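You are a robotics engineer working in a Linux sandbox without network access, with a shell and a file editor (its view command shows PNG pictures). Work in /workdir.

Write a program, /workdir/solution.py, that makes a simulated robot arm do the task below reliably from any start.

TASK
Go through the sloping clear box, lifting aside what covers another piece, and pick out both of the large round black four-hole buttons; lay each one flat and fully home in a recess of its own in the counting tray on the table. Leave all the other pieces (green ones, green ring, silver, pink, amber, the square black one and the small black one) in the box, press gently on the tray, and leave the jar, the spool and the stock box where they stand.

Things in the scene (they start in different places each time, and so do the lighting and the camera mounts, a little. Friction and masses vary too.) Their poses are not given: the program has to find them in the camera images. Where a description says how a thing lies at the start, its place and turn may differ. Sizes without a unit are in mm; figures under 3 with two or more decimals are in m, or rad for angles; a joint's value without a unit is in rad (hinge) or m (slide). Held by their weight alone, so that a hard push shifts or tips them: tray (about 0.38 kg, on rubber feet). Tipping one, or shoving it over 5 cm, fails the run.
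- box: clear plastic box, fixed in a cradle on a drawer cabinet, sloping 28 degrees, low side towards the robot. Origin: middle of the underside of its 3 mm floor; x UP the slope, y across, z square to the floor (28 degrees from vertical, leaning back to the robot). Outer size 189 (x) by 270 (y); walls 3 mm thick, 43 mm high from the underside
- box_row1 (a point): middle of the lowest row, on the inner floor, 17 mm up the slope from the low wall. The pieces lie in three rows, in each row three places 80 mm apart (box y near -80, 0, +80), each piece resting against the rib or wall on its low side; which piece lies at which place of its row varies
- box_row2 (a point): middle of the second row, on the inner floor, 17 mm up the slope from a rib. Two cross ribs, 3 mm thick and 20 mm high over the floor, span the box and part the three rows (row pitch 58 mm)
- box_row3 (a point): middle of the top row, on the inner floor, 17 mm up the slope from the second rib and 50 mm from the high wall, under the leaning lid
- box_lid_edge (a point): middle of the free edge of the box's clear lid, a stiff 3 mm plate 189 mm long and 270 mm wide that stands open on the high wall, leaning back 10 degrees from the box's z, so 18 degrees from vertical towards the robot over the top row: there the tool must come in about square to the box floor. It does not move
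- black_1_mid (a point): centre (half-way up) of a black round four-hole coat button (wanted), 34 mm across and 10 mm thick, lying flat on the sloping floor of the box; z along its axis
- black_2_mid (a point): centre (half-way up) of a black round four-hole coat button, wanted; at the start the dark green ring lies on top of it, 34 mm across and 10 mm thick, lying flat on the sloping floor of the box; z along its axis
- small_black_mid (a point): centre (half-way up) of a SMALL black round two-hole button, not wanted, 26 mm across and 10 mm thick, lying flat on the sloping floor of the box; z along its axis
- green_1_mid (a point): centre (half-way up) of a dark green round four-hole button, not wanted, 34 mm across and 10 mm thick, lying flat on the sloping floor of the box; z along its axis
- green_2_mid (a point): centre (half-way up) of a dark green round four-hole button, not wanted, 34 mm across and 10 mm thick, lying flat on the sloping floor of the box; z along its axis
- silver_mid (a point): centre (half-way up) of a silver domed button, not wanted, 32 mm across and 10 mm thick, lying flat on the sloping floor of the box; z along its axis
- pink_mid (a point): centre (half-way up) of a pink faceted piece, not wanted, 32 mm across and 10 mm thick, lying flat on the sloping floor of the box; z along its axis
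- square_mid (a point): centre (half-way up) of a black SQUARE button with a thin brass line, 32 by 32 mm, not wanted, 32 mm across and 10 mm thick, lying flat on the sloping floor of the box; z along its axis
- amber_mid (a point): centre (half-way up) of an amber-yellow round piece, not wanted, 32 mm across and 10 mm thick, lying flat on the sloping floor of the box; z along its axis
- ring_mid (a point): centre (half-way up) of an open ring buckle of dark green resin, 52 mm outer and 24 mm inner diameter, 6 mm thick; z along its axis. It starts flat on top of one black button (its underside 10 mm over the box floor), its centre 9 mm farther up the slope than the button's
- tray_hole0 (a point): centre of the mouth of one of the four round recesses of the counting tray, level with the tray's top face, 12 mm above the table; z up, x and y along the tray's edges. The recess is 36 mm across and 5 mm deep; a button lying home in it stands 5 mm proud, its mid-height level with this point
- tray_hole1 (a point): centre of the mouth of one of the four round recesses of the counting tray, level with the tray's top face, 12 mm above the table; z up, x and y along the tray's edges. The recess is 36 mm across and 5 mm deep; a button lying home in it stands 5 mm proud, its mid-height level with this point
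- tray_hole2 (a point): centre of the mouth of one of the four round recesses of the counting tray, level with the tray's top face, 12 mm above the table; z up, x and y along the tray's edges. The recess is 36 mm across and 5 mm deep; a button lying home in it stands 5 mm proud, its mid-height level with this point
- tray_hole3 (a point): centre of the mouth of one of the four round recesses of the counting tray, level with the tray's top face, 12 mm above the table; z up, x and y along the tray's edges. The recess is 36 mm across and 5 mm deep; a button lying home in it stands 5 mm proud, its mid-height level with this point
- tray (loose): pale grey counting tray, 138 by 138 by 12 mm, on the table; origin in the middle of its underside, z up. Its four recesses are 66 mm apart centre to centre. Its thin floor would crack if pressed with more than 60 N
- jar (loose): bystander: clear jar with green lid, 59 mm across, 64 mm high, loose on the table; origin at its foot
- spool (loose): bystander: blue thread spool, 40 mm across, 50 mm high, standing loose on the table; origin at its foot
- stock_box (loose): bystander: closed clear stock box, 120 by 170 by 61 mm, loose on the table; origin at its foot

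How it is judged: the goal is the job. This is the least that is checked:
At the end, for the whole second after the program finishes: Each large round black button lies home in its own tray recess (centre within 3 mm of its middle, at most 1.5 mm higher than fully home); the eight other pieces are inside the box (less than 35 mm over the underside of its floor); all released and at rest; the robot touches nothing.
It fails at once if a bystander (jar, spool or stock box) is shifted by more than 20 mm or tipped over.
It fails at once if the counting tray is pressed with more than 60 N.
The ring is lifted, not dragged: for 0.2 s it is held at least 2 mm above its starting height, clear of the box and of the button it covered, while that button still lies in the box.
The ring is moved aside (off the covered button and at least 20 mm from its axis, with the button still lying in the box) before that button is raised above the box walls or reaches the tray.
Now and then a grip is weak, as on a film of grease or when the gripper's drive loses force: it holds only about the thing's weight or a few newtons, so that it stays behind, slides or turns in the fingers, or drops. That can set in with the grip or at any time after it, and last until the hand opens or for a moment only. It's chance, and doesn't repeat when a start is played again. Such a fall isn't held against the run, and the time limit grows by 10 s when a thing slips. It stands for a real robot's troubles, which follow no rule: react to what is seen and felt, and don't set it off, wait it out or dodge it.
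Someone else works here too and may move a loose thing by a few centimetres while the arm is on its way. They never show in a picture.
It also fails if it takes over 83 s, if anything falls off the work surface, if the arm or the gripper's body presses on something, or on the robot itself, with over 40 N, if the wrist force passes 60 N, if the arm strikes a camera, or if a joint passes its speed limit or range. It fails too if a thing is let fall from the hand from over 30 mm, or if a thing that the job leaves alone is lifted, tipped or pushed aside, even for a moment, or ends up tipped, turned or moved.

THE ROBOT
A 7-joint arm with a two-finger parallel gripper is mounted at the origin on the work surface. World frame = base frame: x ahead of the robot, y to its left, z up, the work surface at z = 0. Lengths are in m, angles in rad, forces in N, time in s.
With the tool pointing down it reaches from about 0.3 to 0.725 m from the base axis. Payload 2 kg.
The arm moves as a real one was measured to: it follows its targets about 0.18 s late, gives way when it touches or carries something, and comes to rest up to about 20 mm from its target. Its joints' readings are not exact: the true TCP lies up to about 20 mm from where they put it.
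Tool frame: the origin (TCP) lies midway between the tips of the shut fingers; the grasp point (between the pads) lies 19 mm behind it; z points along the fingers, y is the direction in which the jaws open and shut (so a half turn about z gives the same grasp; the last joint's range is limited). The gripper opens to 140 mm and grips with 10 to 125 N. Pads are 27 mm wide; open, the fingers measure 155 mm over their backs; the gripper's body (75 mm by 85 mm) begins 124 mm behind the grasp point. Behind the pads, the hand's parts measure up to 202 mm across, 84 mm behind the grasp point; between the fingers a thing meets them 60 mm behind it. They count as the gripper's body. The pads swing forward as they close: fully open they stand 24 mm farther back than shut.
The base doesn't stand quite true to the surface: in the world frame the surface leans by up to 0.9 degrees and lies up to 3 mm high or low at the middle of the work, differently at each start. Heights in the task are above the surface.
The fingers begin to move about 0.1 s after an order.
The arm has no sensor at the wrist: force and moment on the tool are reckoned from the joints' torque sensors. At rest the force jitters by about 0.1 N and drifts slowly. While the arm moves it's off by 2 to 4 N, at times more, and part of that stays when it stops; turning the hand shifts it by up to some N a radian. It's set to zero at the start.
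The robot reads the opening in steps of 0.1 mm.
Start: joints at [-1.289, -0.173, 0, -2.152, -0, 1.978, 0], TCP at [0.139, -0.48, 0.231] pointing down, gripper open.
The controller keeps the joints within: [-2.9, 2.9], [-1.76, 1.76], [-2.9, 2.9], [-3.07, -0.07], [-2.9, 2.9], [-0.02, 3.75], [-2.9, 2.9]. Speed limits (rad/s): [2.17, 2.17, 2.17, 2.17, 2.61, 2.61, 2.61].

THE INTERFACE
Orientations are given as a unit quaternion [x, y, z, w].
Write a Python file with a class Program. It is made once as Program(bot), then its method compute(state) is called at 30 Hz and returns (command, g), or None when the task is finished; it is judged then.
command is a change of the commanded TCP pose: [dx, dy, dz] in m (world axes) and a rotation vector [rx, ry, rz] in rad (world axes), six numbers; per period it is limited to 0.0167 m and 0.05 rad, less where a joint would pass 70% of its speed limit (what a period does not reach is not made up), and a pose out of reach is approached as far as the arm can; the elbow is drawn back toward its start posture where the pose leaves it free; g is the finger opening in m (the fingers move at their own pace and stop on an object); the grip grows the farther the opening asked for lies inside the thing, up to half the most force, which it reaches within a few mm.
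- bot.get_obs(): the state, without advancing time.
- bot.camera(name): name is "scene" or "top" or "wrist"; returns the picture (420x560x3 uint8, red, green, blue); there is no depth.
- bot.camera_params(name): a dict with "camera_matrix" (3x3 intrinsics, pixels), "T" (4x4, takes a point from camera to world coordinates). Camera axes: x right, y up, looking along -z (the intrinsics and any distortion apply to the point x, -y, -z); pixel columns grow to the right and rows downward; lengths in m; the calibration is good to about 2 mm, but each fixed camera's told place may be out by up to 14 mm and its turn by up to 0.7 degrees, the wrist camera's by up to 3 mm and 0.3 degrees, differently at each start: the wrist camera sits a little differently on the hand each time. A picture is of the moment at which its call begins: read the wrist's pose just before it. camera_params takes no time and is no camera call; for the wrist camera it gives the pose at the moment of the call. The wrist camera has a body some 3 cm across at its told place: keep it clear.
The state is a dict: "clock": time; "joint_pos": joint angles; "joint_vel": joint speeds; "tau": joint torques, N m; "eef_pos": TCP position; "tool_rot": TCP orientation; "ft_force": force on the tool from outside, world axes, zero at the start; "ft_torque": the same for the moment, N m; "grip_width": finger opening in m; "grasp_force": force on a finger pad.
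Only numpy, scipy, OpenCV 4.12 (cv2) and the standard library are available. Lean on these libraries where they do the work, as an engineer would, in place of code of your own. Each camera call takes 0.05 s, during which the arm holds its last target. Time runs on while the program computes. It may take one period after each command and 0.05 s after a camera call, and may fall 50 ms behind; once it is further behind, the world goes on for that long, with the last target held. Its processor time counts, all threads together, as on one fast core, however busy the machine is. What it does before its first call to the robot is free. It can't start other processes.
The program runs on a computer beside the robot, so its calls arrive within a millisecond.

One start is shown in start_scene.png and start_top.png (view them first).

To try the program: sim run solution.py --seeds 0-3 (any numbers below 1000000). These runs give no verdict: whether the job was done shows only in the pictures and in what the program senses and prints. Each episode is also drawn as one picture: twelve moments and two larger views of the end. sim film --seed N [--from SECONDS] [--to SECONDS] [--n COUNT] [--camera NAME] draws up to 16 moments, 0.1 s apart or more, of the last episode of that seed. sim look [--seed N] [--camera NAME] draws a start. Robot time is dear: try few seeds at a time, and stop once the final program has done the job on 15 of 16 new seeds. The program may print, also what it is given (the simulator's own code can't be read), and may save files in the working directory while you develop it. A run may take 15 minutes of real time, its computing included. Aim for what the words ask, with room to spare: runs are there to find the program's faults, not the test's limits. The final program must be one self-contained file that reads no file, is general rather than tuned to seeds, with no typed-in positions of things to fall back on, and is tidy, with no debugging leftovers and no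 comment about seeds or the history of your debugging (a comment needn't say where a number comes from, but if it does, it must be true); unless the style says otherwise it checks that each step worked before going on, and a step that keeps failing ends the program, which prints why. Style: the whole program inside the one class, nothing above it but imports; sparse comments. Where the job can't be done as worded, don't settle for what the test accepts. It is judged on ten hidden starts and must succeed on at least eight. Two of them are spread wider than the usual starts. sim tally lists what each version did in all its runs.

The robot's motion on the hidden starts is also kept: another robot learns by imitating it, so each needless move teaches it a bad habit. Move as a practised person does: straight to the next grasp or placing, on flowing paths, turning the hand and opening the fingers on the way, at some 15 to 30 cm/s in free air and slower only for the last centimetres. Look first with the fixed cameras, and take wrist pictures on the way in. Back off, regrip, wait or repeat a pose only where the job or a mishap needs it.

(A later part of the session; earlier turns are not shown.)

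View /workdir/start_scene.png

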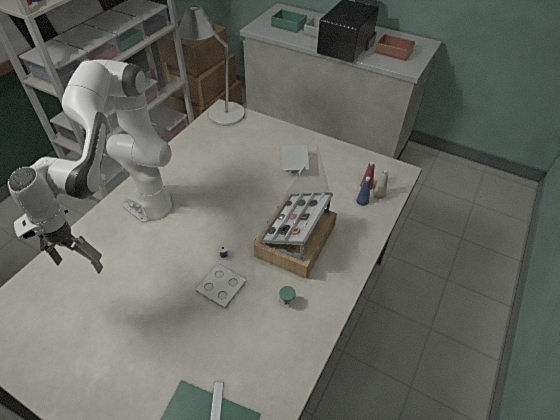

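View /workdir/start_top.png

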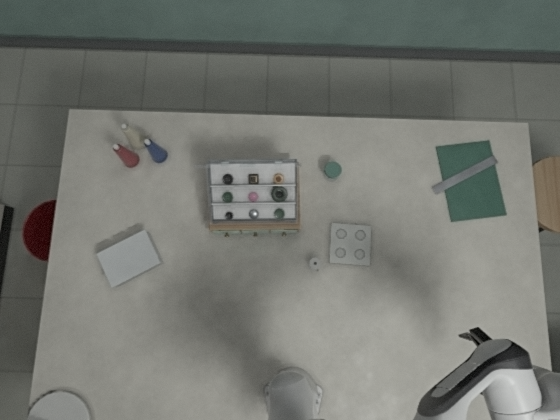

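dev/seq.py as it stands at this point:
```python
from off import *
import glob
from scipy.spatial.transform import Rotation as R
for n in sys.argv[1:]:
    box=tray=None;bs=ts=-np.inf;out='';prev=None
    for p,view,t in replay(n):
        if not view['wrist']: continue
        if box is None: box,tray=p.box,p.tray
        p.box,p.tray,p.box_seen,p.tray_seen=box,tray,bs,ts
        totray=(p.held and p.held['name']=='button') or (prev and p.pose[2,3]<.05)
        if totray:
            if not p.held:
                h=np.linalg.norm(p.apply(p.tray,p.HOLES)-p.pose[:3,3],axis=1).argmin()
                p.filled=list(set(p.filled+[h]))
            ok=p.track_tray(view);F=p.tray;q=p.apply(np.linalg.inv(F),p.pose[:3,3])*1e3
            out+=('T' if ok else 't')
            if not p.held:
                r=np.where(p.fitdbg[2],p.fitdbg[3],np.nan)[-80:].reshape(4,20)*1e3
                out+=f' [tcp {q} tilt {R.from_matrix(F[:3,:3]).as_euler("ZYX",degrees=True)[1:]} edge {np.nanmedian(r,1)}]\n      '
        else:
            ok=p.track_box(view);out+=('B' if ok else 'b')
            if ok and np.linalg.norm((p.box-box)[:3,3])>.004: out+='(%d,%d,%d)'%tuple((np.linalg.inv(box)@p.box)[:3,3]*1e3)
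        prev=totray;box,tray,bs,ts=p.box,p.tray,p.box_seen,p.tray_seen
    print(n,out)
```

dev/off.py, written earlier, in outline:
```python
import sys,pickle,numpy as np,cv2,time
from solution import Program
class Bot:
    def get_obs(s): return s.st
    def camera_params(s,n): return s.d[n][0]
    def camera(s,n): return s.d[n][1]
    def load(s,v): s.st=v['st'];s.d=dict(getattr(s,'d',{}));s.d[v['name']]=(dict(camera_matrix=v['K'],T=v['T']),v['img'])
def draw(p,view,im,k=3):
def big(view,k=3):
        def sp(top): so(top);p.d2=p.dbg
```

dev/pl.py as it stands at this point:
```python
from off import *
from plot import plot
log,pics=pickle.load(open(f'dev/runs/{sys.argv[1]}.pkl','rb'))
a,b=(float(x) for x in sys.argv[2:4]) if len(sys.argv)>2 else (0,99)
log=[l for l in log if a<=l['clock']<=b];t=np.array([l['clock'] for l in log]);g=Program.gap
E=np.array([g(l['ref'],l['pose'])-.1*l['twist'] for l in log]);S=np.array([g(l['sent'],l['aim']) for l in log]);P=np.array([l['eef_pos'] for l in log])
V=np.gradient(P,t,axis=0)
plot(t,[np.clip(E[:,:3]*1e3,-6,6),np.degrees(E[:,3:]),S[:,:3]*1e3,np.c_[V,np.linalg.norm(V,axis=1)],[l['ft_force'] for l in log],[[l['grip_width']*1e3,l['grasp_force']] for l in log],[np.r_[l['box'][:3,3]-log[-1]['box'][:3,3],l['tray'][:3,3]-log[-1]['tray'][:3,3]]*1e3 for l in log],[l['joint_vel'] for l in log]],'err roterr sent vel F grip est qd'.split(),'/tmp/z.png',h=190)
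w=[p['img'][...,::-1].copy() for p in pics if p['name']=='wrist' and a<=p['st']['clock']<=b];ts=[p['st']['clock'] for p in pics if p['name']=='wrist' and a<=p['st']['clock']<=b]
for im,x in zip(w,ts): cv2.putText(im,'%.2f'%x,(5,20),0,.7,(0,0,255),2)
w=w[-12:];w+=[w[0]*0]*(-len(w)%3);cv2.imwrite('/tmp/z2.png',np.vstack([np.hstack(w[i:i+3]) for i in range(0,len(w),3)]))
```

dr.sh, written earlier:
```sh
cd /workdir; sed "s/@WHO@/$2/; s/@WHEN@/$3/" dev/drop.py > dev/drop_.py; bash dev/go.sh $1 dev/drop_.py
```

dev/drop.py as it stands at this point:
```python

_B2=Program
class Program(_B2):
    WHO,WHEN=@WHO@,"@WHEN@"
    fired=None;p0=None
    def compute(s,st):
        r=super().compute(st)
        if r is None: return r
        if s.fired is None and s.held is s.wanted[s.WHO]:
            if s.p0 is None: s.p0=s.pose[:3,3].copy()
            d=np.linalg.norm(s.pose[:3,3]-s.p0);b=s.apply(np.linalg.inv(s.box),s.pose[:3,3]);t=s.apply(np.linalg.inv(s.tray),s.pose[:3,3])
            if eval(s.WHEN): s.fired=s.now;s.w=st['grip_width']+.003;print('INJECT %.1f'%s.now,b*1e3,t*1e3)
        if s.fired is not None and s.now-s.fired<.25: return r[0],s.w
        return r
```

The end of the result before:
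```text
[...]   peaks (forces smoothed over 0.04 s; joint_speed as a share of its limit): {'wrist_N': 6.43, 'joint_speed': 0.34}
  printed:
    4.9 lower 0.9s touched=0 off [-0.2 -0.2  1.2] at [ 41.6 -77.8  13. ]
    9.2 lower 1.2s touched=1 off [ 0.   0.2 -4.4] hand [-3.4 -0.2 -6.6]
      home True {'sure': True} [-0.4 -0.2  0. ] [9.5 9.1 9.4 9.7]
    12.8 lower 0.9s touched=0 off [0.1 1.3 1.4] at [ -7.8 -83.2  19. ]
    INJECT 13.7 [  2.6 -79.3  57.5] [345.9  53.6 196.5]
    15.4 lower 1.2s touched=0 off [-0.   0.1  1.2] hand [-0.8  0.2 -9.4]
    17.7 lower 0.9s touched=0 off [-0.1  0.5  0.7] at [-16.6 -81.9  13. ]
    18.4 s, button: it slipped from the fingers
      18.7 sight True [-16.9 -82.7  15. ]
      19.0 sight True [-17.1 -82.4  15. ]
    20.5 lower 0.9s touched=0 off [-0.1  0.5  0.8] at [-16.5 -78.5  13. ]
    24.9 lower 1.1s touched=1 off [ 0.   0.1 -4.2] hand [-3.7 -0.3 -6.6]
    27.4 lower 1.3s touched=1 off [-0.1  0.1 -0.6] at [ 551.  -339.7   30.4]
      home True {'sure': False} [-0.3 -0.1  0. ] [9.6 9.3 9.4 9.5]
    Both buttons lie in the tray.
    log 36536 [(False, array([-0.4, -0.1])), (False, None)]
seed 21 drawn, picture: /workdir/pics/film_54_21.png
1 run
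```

```bash
cd /workdir && python3 dev/seq.py $(ls -t dev/runs | head -16 | sed 's/.pkl//') | grep -v '^ *$' | sed 's/\[tcp.*//' | tr -d '\n' | sed 's/ \+/ /g; s/\([0-9]\{5\}\) /\n\1 /g'; echo; cat > dev/t.py <<'E'
from off import *
fr=[(p.box.copy(),view,t) for p,view,t in replay('36163')]
p=Program(Bot())
for i,(b,view,t) in enumerate(fr):
    if 12.9<t<13.0:
        base=fr[i+1][0];near=np.array([-.0075,.08,.019]);cell,n=.001,31
        window=(base,near-[0,0,.003],[(35+n)*cell]*2,cell)
        r,g,b=cv2.split(p.flatten(view,*window).astype(np.float32))
        green=np.clip((g-(r+b)/2)/(g+10),0,.08)*p.flatten(view,*window,layer='free')
        m=p.match(green,n,lambda radius:np.clip(7.5-np.abs(radius-19),0,1));k=np.unravel_index(m.argmax(),m.shape);print('raw',m.max(),k,cv2.blur(green,(41,41))[k])
E
python3 dev/t.py; python3 dev/pl.py 36536 17 21
```

View /tmp/z.png

```text

36536 bbB(-3,-19,6)BBBBBTTTTTTTTTT bbbBBBBBBBBBBBBBBBBBB(0,4,0)BBBBBBBBbBTTTTTTTTT b
33545 bB(18,-2,18)BBBBBBBTTTTTTTTT bbbBBBBBBBBBBBBBBBBBBBBBBBTTTTTTTTT b
32096 bB(9,-10,4)BBBBBBBTTTTTTTTTTTTT bBBBBBBBBBBBBBBBBBBBbBBBBBTTTTTTTTT b
34112 bB(5,-18,11)BBBBBBBTTTTTTTTTT bbbBBBBBBBBBBBBBBBBBBBBBBBTTTTTTTTT b
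34415 bbB(20,-25,-6)BBBBBttTTTTTTTT bbbBBBBBBBBBBBBBBBBBBBBBtTTTTTTTTTT b
32338 bbB(13,-14,8)BBBBBBtTTTTTTTTT bbbBBBBBBBBBB(-2,3,-6)BBBBBBBBBBBBTtTTTTTTTT b
36163 bB(0,-18,16)BBBBBBBttTTTTTTTTT bBBBBBBBBBBBBBBBBBBBBBBBBBBBBTTTTTTTTTT b
33572 B(6,-26,8)BBBBBBBBTTTTTTTTTT bbB(-2,-2,-3)BBBBBBBbBBBBBB(0,4,0)BBB(0,-4,0)BBBBBTTTTTTTTTT b
32353 bB(25,0,12)BBBBBBBTTTTTTTTT bbbBBBBBBBBBBBBBBBBBBBBBBTTTTTTTTTT b
34475 B(-3,-10,7)BBBBBBBttTTTTTTTT bbBBBBBBBBBbBBBBBBBBBBBBBBtTTTTTTTTT b
31713 bB(12,-12,8)BBBBBBBtTTTTTTTTT bB(2,-2,-2)B(0,-3,3)BBBBBBBBBBBBBBBBBBBBBBBTTTTTTTTTT 
30979 B(26,-6,5)BBBB(0,-2,-4)BBBBtTTTTTTTTT bbbB(2,-4,5)BBBBbBBBBBBBBBBBBBBBBBBTTTTTTTTT 
35430 bB(11,0,11)BBBBBBBTTTTTTTTT bBBBBBBBBBBBBBBBBBBBBBBBBBBTTTTTTTTT 
36693 bbB(8,-20,-6)BB(0,12,0)BBBTTTTTTTTTT bBBBBBBBBBBBBBBBBBBBBBBBBBBBBBBBTTTTTTTTT 
32603 bbbB(19,-7,-5)BBBBBTTTTTTTTT bBBBBBBbBBbB(1,-5,0)BBBBBBBBBBBBBBBBbBTTTTTTTTT 
32563 B(11,-8,-3)BBBBBBBBtTTTTTTTT bbBBBBBBBBBBbBBBBBBBBBBBBBBBBBTTTTTTTTTT 
raw 1.0 (np.int64(100), np.int64(66)) 0.0
```

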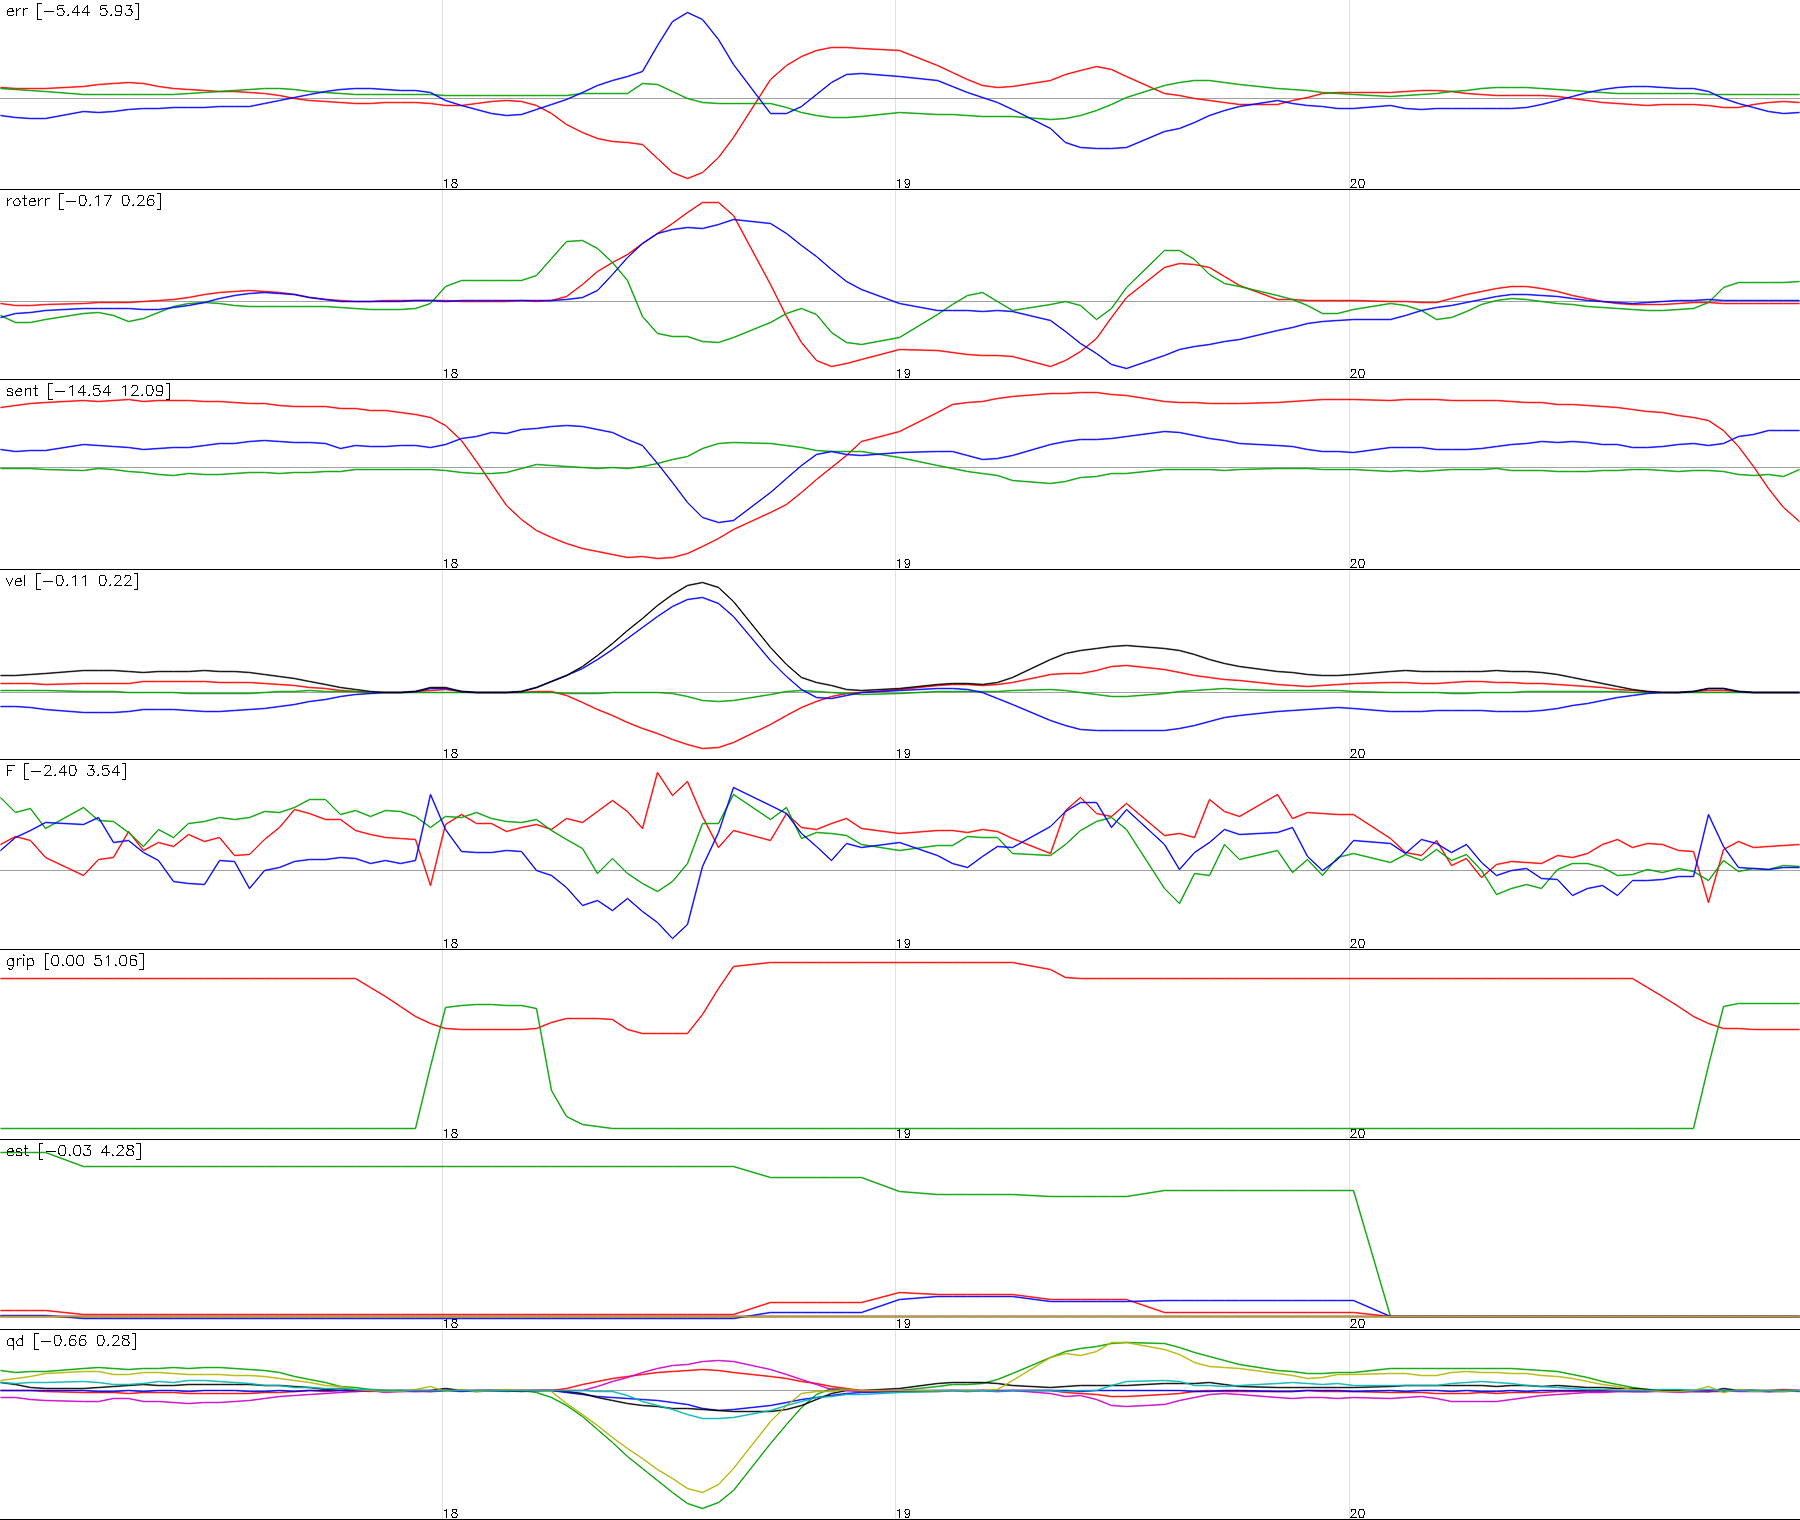

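```bash
cd /workdir && sed -i "s/s.w=st\['grip_width'\]+.003/s.w=2*s.held['r']+.003/" dev/drop.py
bash dev/dr.sh 22 1 'd>.04'; bash dev/dr.sh 23 0 'd>.04';  bash dev/dr.sh 24 0 't[2]<.035'
```

```text
seed 22: ran (29.68 s, 0.3 s of it while the program computed)
  peaks (forces smoothed over 0.04 s; joint_speed as a share of its limit): {'wrist_N': 7.51, 'joint_speed': 0.37}
  printed:
    5.2 lower 1.1s touched=0 off [0.  0.  0.8] at [41.6 78.5 13. ]
    10.1 lower 1.1s touched=1 off [ 0.1  0.1 -4.7] hand [-3.4 -0.2 -6.6]
      home True {'sure': True} [-0.5 -0.5  0. ] [8.7 9.  9.5 9.1]
    14.1 lower 0.9s touched=0 off [-0.1 -0.1  0.8] at [ -7.6 -81.   19. ]
    INJECT 14.9 [ -3.6 -71.   50. ] [202.4 297.  186. ]
    15.3 s, ring: it slipped from the fingers
      15.6 sight True [-66.2 -30.9  15. ]
      15.8 sight True [-66.2 -31.   15. ]
    18.0 lower 0.9s touched=0 off [-0.1  0.6  0.7] at [-16.7 -76.1  13. ]
    22.1 lower 1.1s touched=1 off [-0.6 -0.3  0.2] hand [-6.8 -0.2 -6.8]
    23.5 lower 1.0s touched=1 off [-0.7  0.2  0.3] hand [-6.8 -0.2 -6.8]
    27.2 lower 1.3s touched=1 off [ 0.  -0.1 -0.7] at [ 510.9 -280.4   30.3]
      home True {'sure': np.False_} [ 0.1 -0.5  0. ] [9.4 9.1 9.1 9.5]
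    Both buttons lie in the tray.
    log 32274 [(True, array([-0.6, -0.5])), (False, None)]
seed 22 drawn, picture: /workdir/pics/film_55_22.png
1 run
seed 23: ran (9.22 s, 0.31 s of it while the program computed)
  peaks (forces smoothed over 0.04 s; joint_speed as a share of its limit): {'wrist_N': 43.28, 'joint_speed': 0.33}; upsets: ['tray was moved 27 mm at 1.8 s']
  printed:
    5.0 lower 0.9s touched=0 off [-0.1 -0.2  1.1] at [ 41.6 -81.8  13. ]
    INJECT 5.9 [ 45.4 -84.1  47.1] [ 285.6 -103.4  212.2]
    6.3 s, button: it slipped from the fingers
      6.7 sight False [530.8 102.1  26.3]
      7.0 sight False [530.8 103.5  25.4]
    Stopped: the hand ran into something
    log 32954 []
seed 23 drawn, picture: /workdir/pics/film_56_23.png
1 run
seed 24: ran (27.77 s, 0.33 s of it while the program computed)
  peaks (forces smoothed over 0.04 s; joint_speed as a share of its limit): {'wrist_N': 6.17, 'joint_speed': 0.4}; upsets: ['tray was moved 35 mm at 6.6 s']
  printed:
    4.7 lower 0.9s touched=0 off [-0.1 -0.2  1.2] at [ 41.5 -77.4  13. ]
    INJECT 7.7 [-152.  -460.2  -39.5] [ 31.  -36.   33.2]
    8.1 s, button: it slipped from the fingers
      8.4 sight False [ 587.1 -359.2   17. ]
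      8.7 sight False [ 587.  -359.1   17. ]
    12.0 lower 1.3s touched=1 off [ 0.1  0.  -0.4] at [ 587.  -359.1   17. ]
      home True {'sure': False} [0.5 0.2 0. ] [9.2 8.9 9.2 9.1]
    15.6 lower 0.9s touched=0 off [-0.1 -0.2  1.4] at [ -7.3 -82.1  19. ]
    18.2 lower 1.2s touched=0 off [-0.   0.1  1.3] hand [-0.4  0.1 -9.3]
    20.5 lower 0.9s touched=0 off [-0.2  0.   0.7] at [-16.6 -80.5  13. ]
    25.1 lower 1.1s touched=1 off [-0.1  0.1 -3.9] hand [-3.5 -0.1 -6.5]
      home True {'sure': True} [-0.3 -0.2  0. ] [9.  9.2 8.8 9.1]
    Both buttons lie in the tray.
    log 32068 [(False, None), (True, array([-0.1, -0.2]))]
seed 24 drawn, picture: /workdir/pics/film_57_24.png
1 run
```

View /workdir/pics/film_55_22.png

```bash
cd /workdir && python3 dev/pl.py 32954 5.5 10; cp /tmp/z2.png /tmp/a.png; python3 dev/pl.py 32274 14.5 22.5
```

View /tmp/a.png

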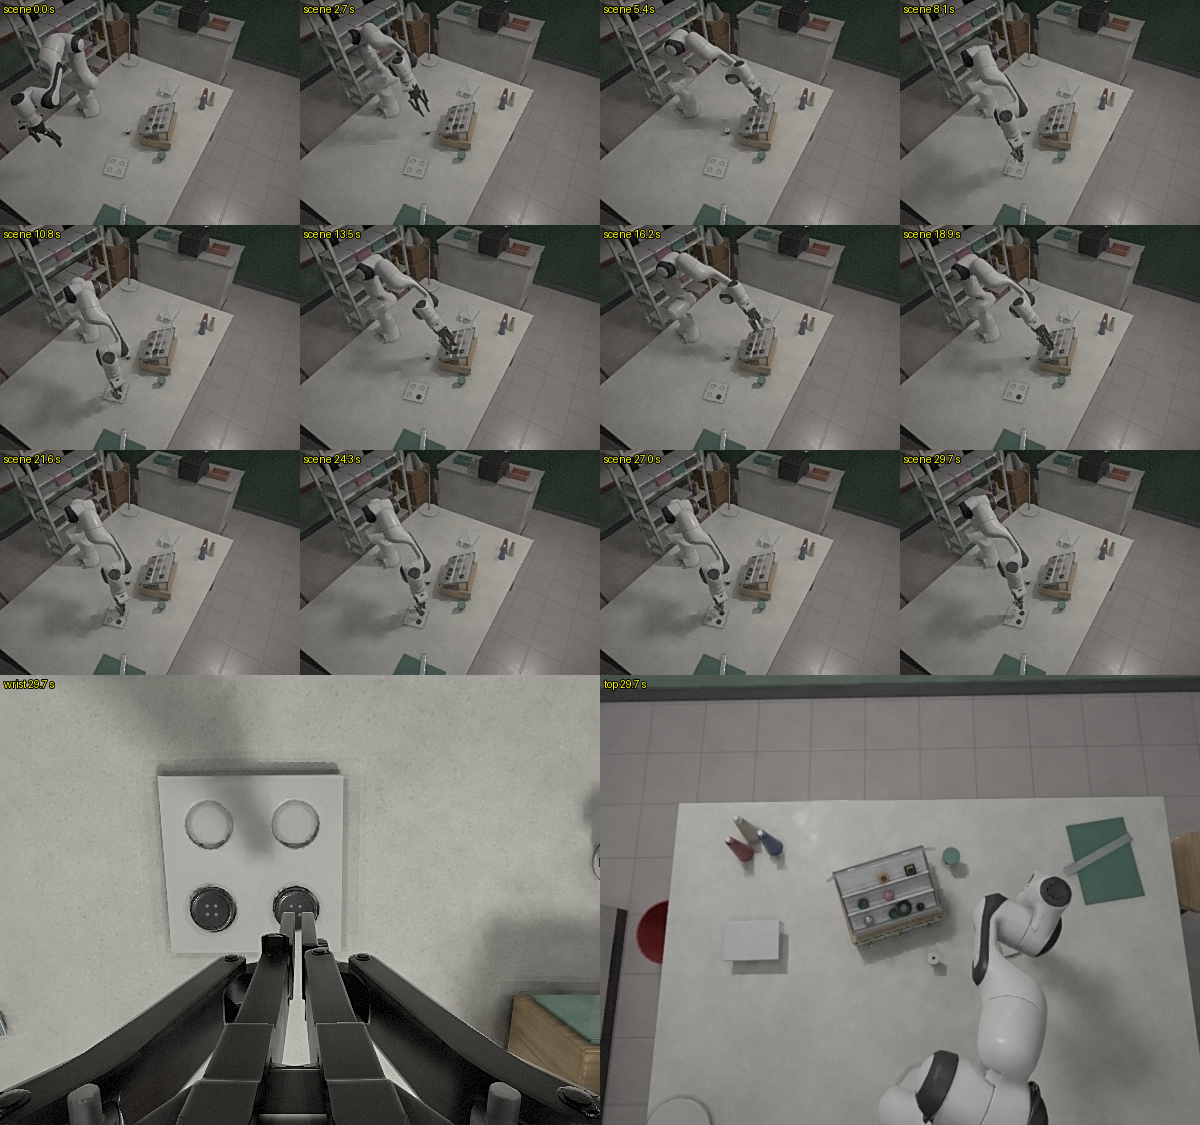

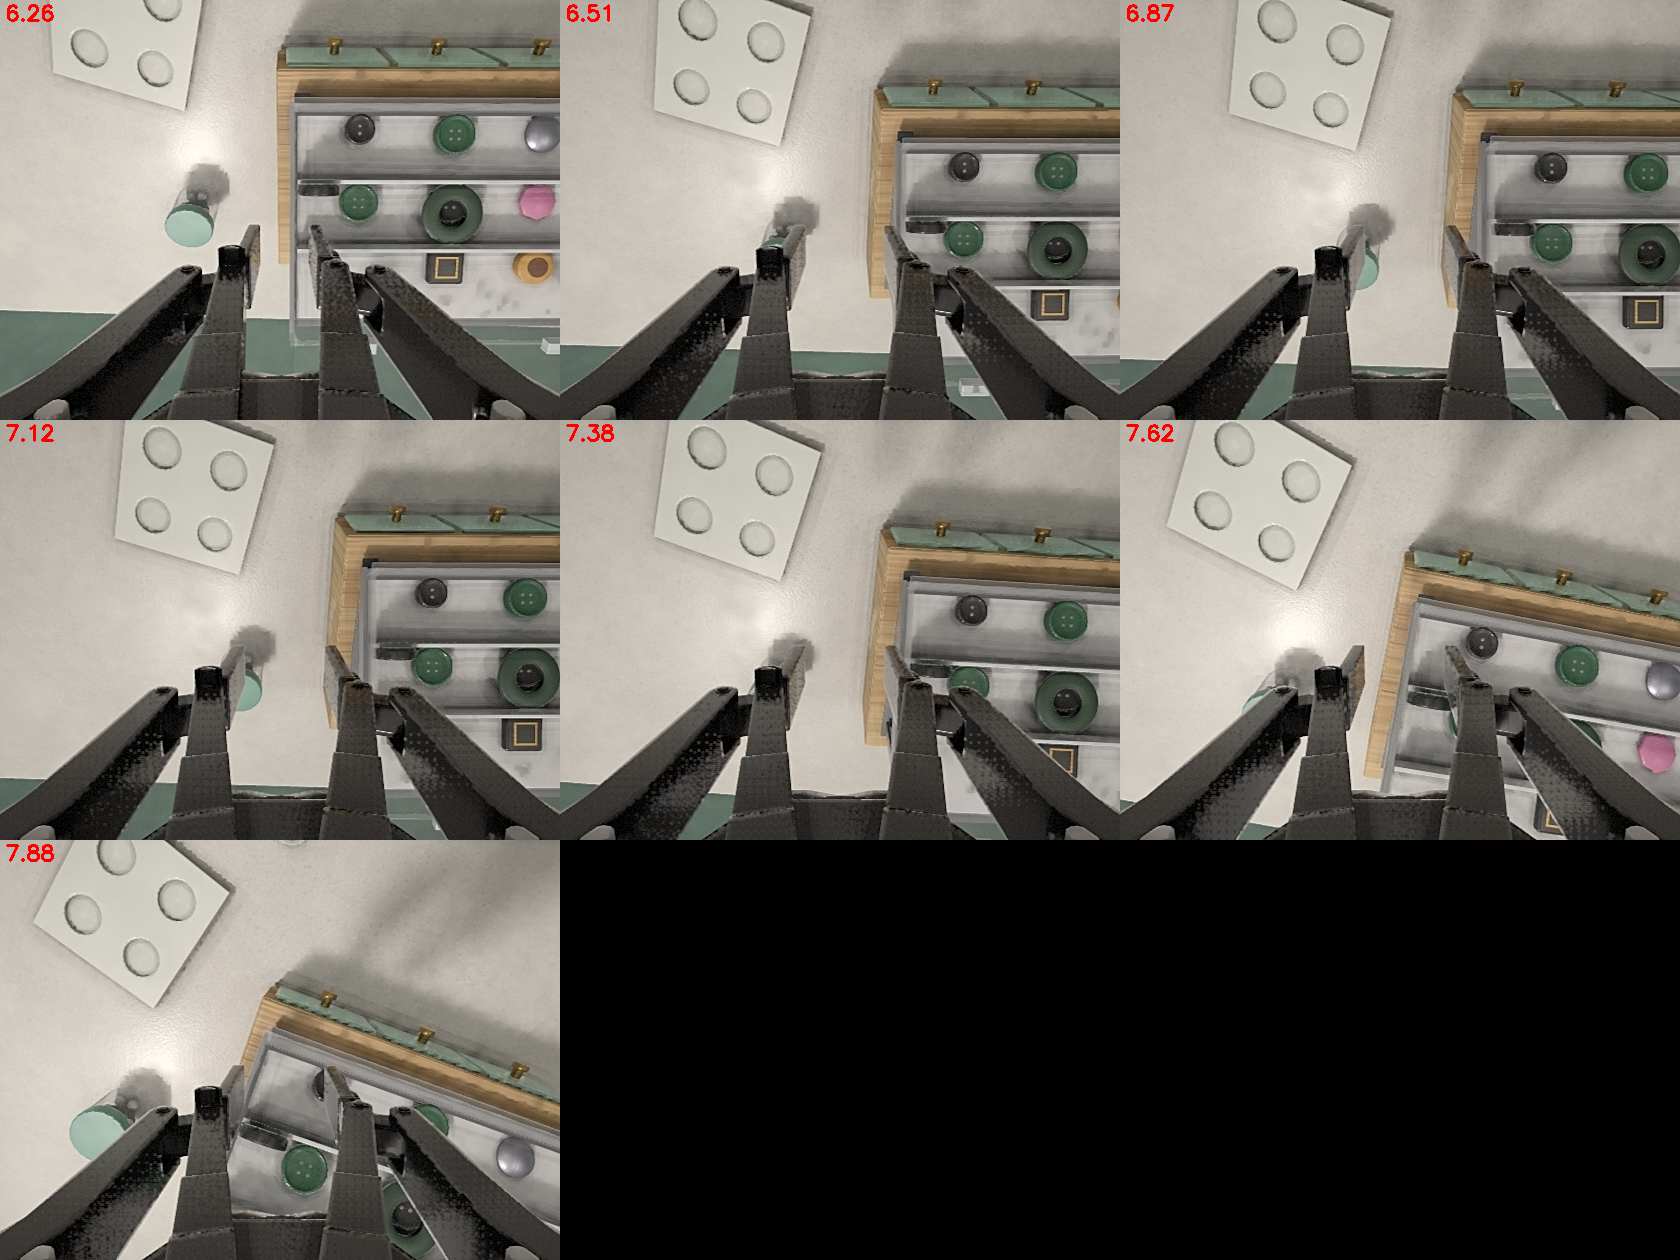

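View /tmp/z2.png

```bash
cd /workdir && cat > dev/t.py <<'E'
from off import *
import glob,os
for f in sorted(glob.glob('dev/runs/*.pkl'),key=os.path.getmtime):
    log=pickle.load(open(f,'rb'))[0]
    F=np.array([l['grasp_force'] for l in log]);g=np.array([l['g'] for l in log]);w=np.array([l['grip_width'] for l in log]);t=np.array([l['clock'] for l in log])
    hold=(np.abs(g-.029)<1e-4)|(np.abs(g-.047)<1e-4)
    e=np.flatnonzero(np.diff(np.r_[0,hold,0])).reshape(-1,2)
    print(f[-9:-4],' '.join('[%.0f-%.0f N w%.1f-%.1f]'%(F[a+8:b].min(),F[a+8:b].max(),w[a+8:b].min()*1e3,w[a+8:b].max()*1e3) for a,b in e if b-a>9))
E
python3 dev/t.py
```

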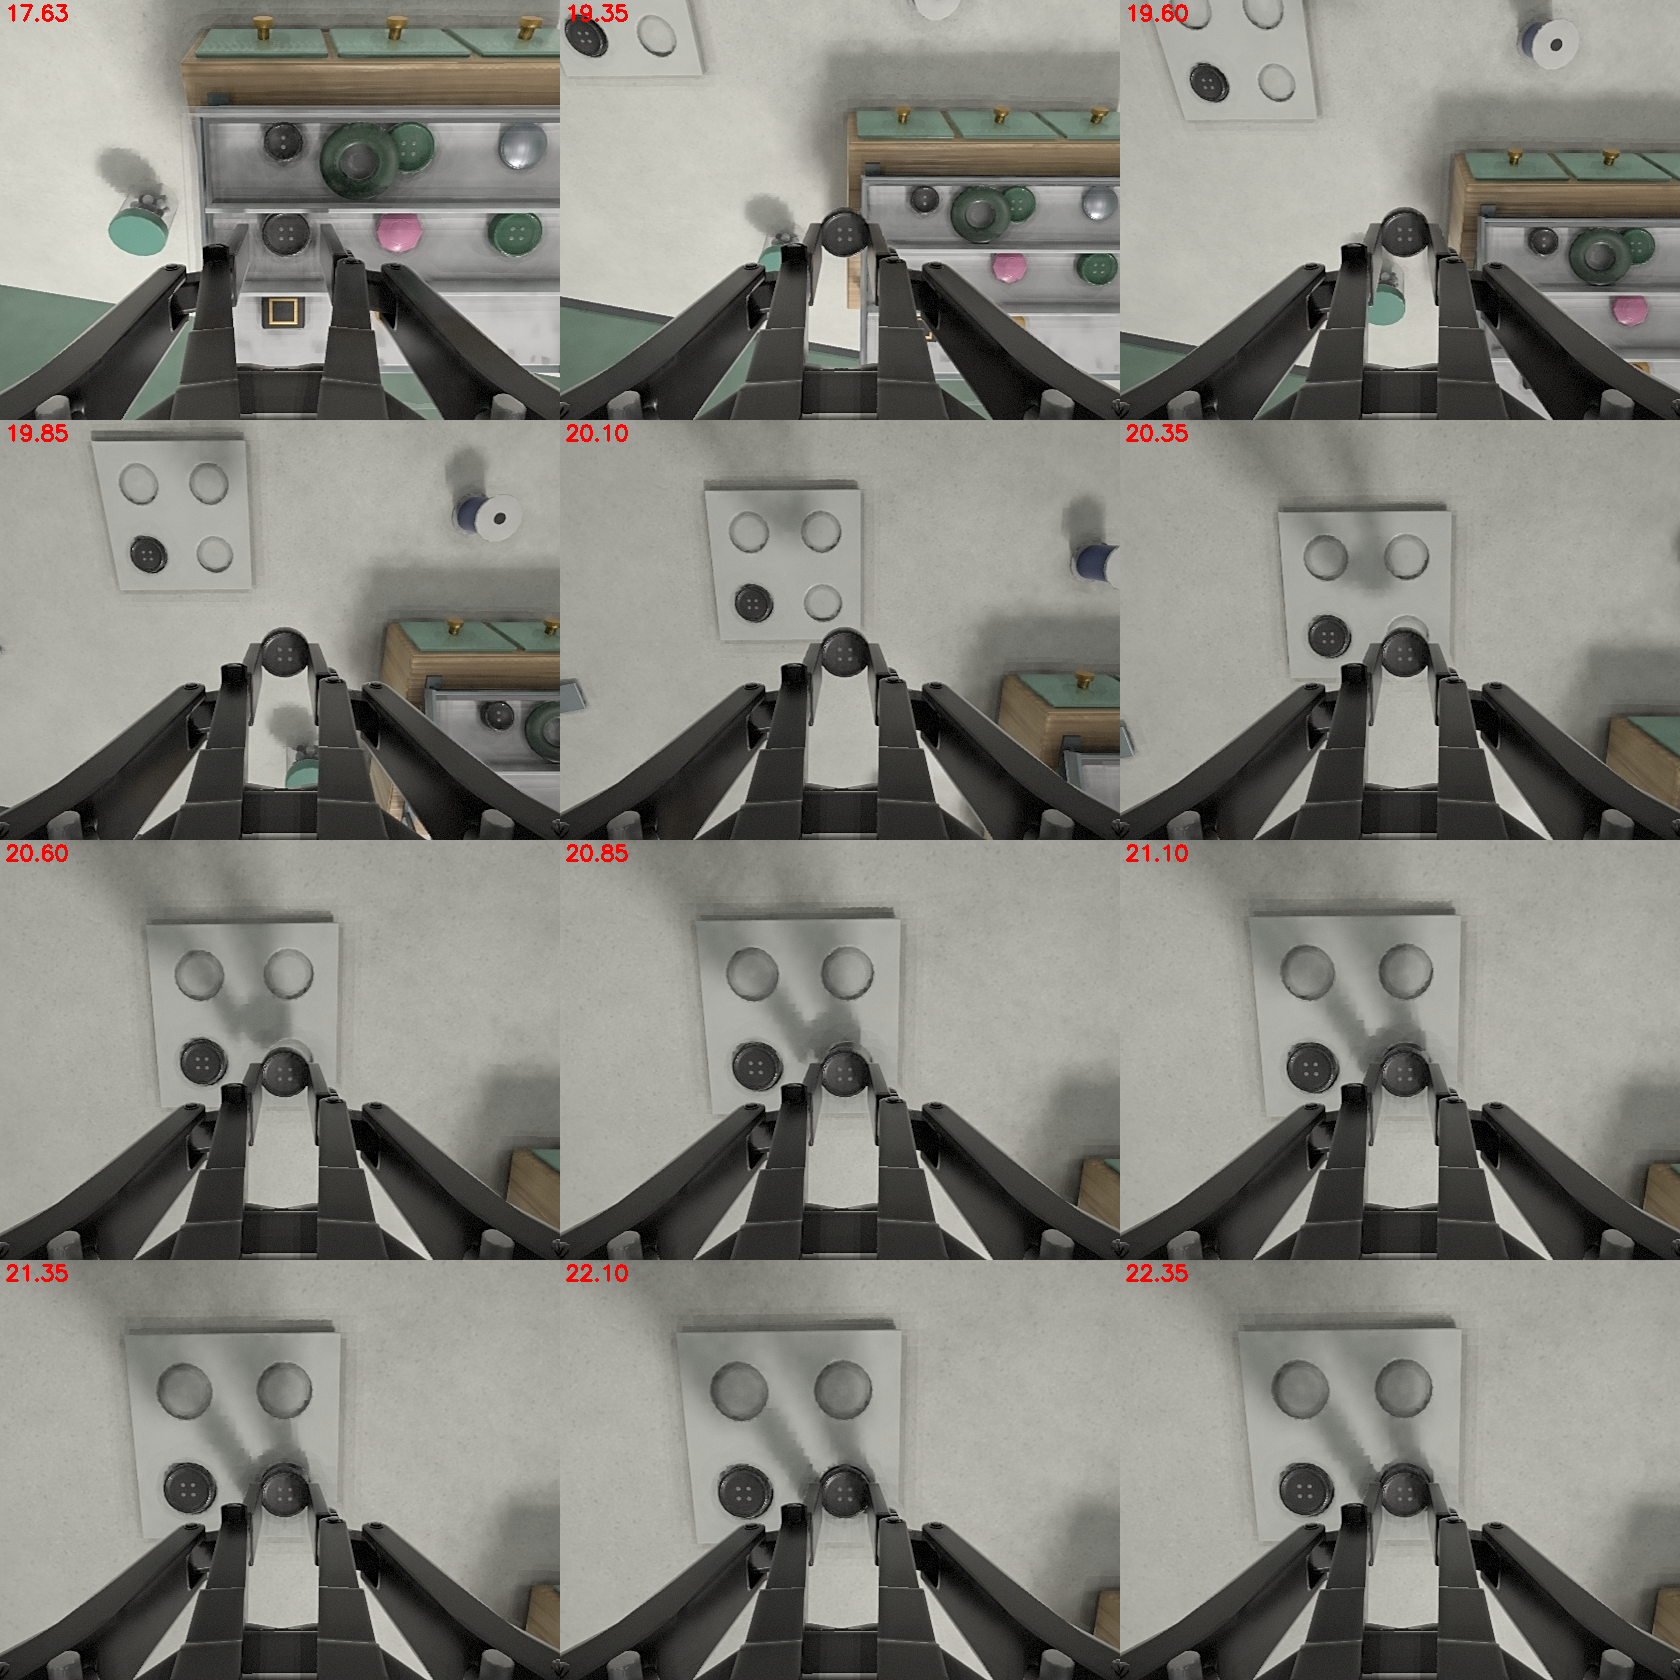

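```text
32098 [42-48 N w30.5-30.6] [50-50 N w48.9-48.9] [42-46 N w30.5-30.5]
36365 [39-39 N w30.5-30.5] [48-48 N w48.7-48.7] [39-39 N w30.5-30.5]
29633 [38-38 N w30.4-30.4] [48-48 N w48.7-48.7] [39-39 N w30.5-30.5]
32563 [1-40 N w30.4-33.8] [48-48 N w48.7-48.7] [39-40 N w30.5-30.5]
32603 [39-39 N w30.5-30.5] [48-48 N w48.7-48.7] [39-39 N w30.5-30.5]
36693 [38-43 N w30.4-30.4] [49-49 N w48.7-48.7] [40-40 N w30.5-30.5]
35430 [38-38 N w30.4-30.4] [48-48 N w48.7-48.7] [40-40 N w30.5-30.5]
30979 [41-41 N w30.5-30.5] [49-49 N w48.9-48.9] [41-41 N w30.5-30.5]
31713 [27-40 N w30.5-31.5] [48-48 N w48.7-48.7] [39-39 N w30.5-30.5]
34475 [36-36 N w30.4-30.4] [47-47 N w48.7-48.7] [38-38 N w30.4-30.4]
32353 [38-38 N w30.4-30.4] [48-48 N w48.7-48.7] [39-42 N w30.5-30.5]
33572 [39-40 N w30.5-30.5] [47-47 N w48.7-48.7] [38-38 N w30.4-30.5]
36163 [40-40 N w30.5-30.5] [49-49 N w48.7-48.7] [40-40 N w30.5-30.5]
32338 [39-39 N w30.5-30.5] [48-48 N w48.7-48.7] [40-40 N w30.5-30.5]
34415 [39-39 N w30.5-30.5] [48-48 N w48.7-48.7] [39-39 N w30.5-30.5]
34112 [39-39 N w30.5-30.5] [48-48 N w48.7-48.7] [1-39 N w30.4-33.8]
32096 [34-35 N w30.2-30.2] [48-48 N w48.7-48.7] [5-40 N w30.5-33.4]
33545 [3-38 N w30.4-33.5] [48-48 N w48.7-48.7] [39-41 N w30.5-30.5]
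36536 [39-39 N w30.5-30.5] [4-47 N w48.7-51.8] [0-38 N w30.2-33.8] [38-38 N w30.4-30.4]
32274 [39-41 N w30.5-30.5] [0-48 N w48.7-55.1] [1-39 N w29.9-33.8]
32954 [0-38 N w30.5-37.0]
32068 [0-39 N w30.5-37.0] [47-47 N w48.7-48.7] [38-38 N w30.4-30.4]
```

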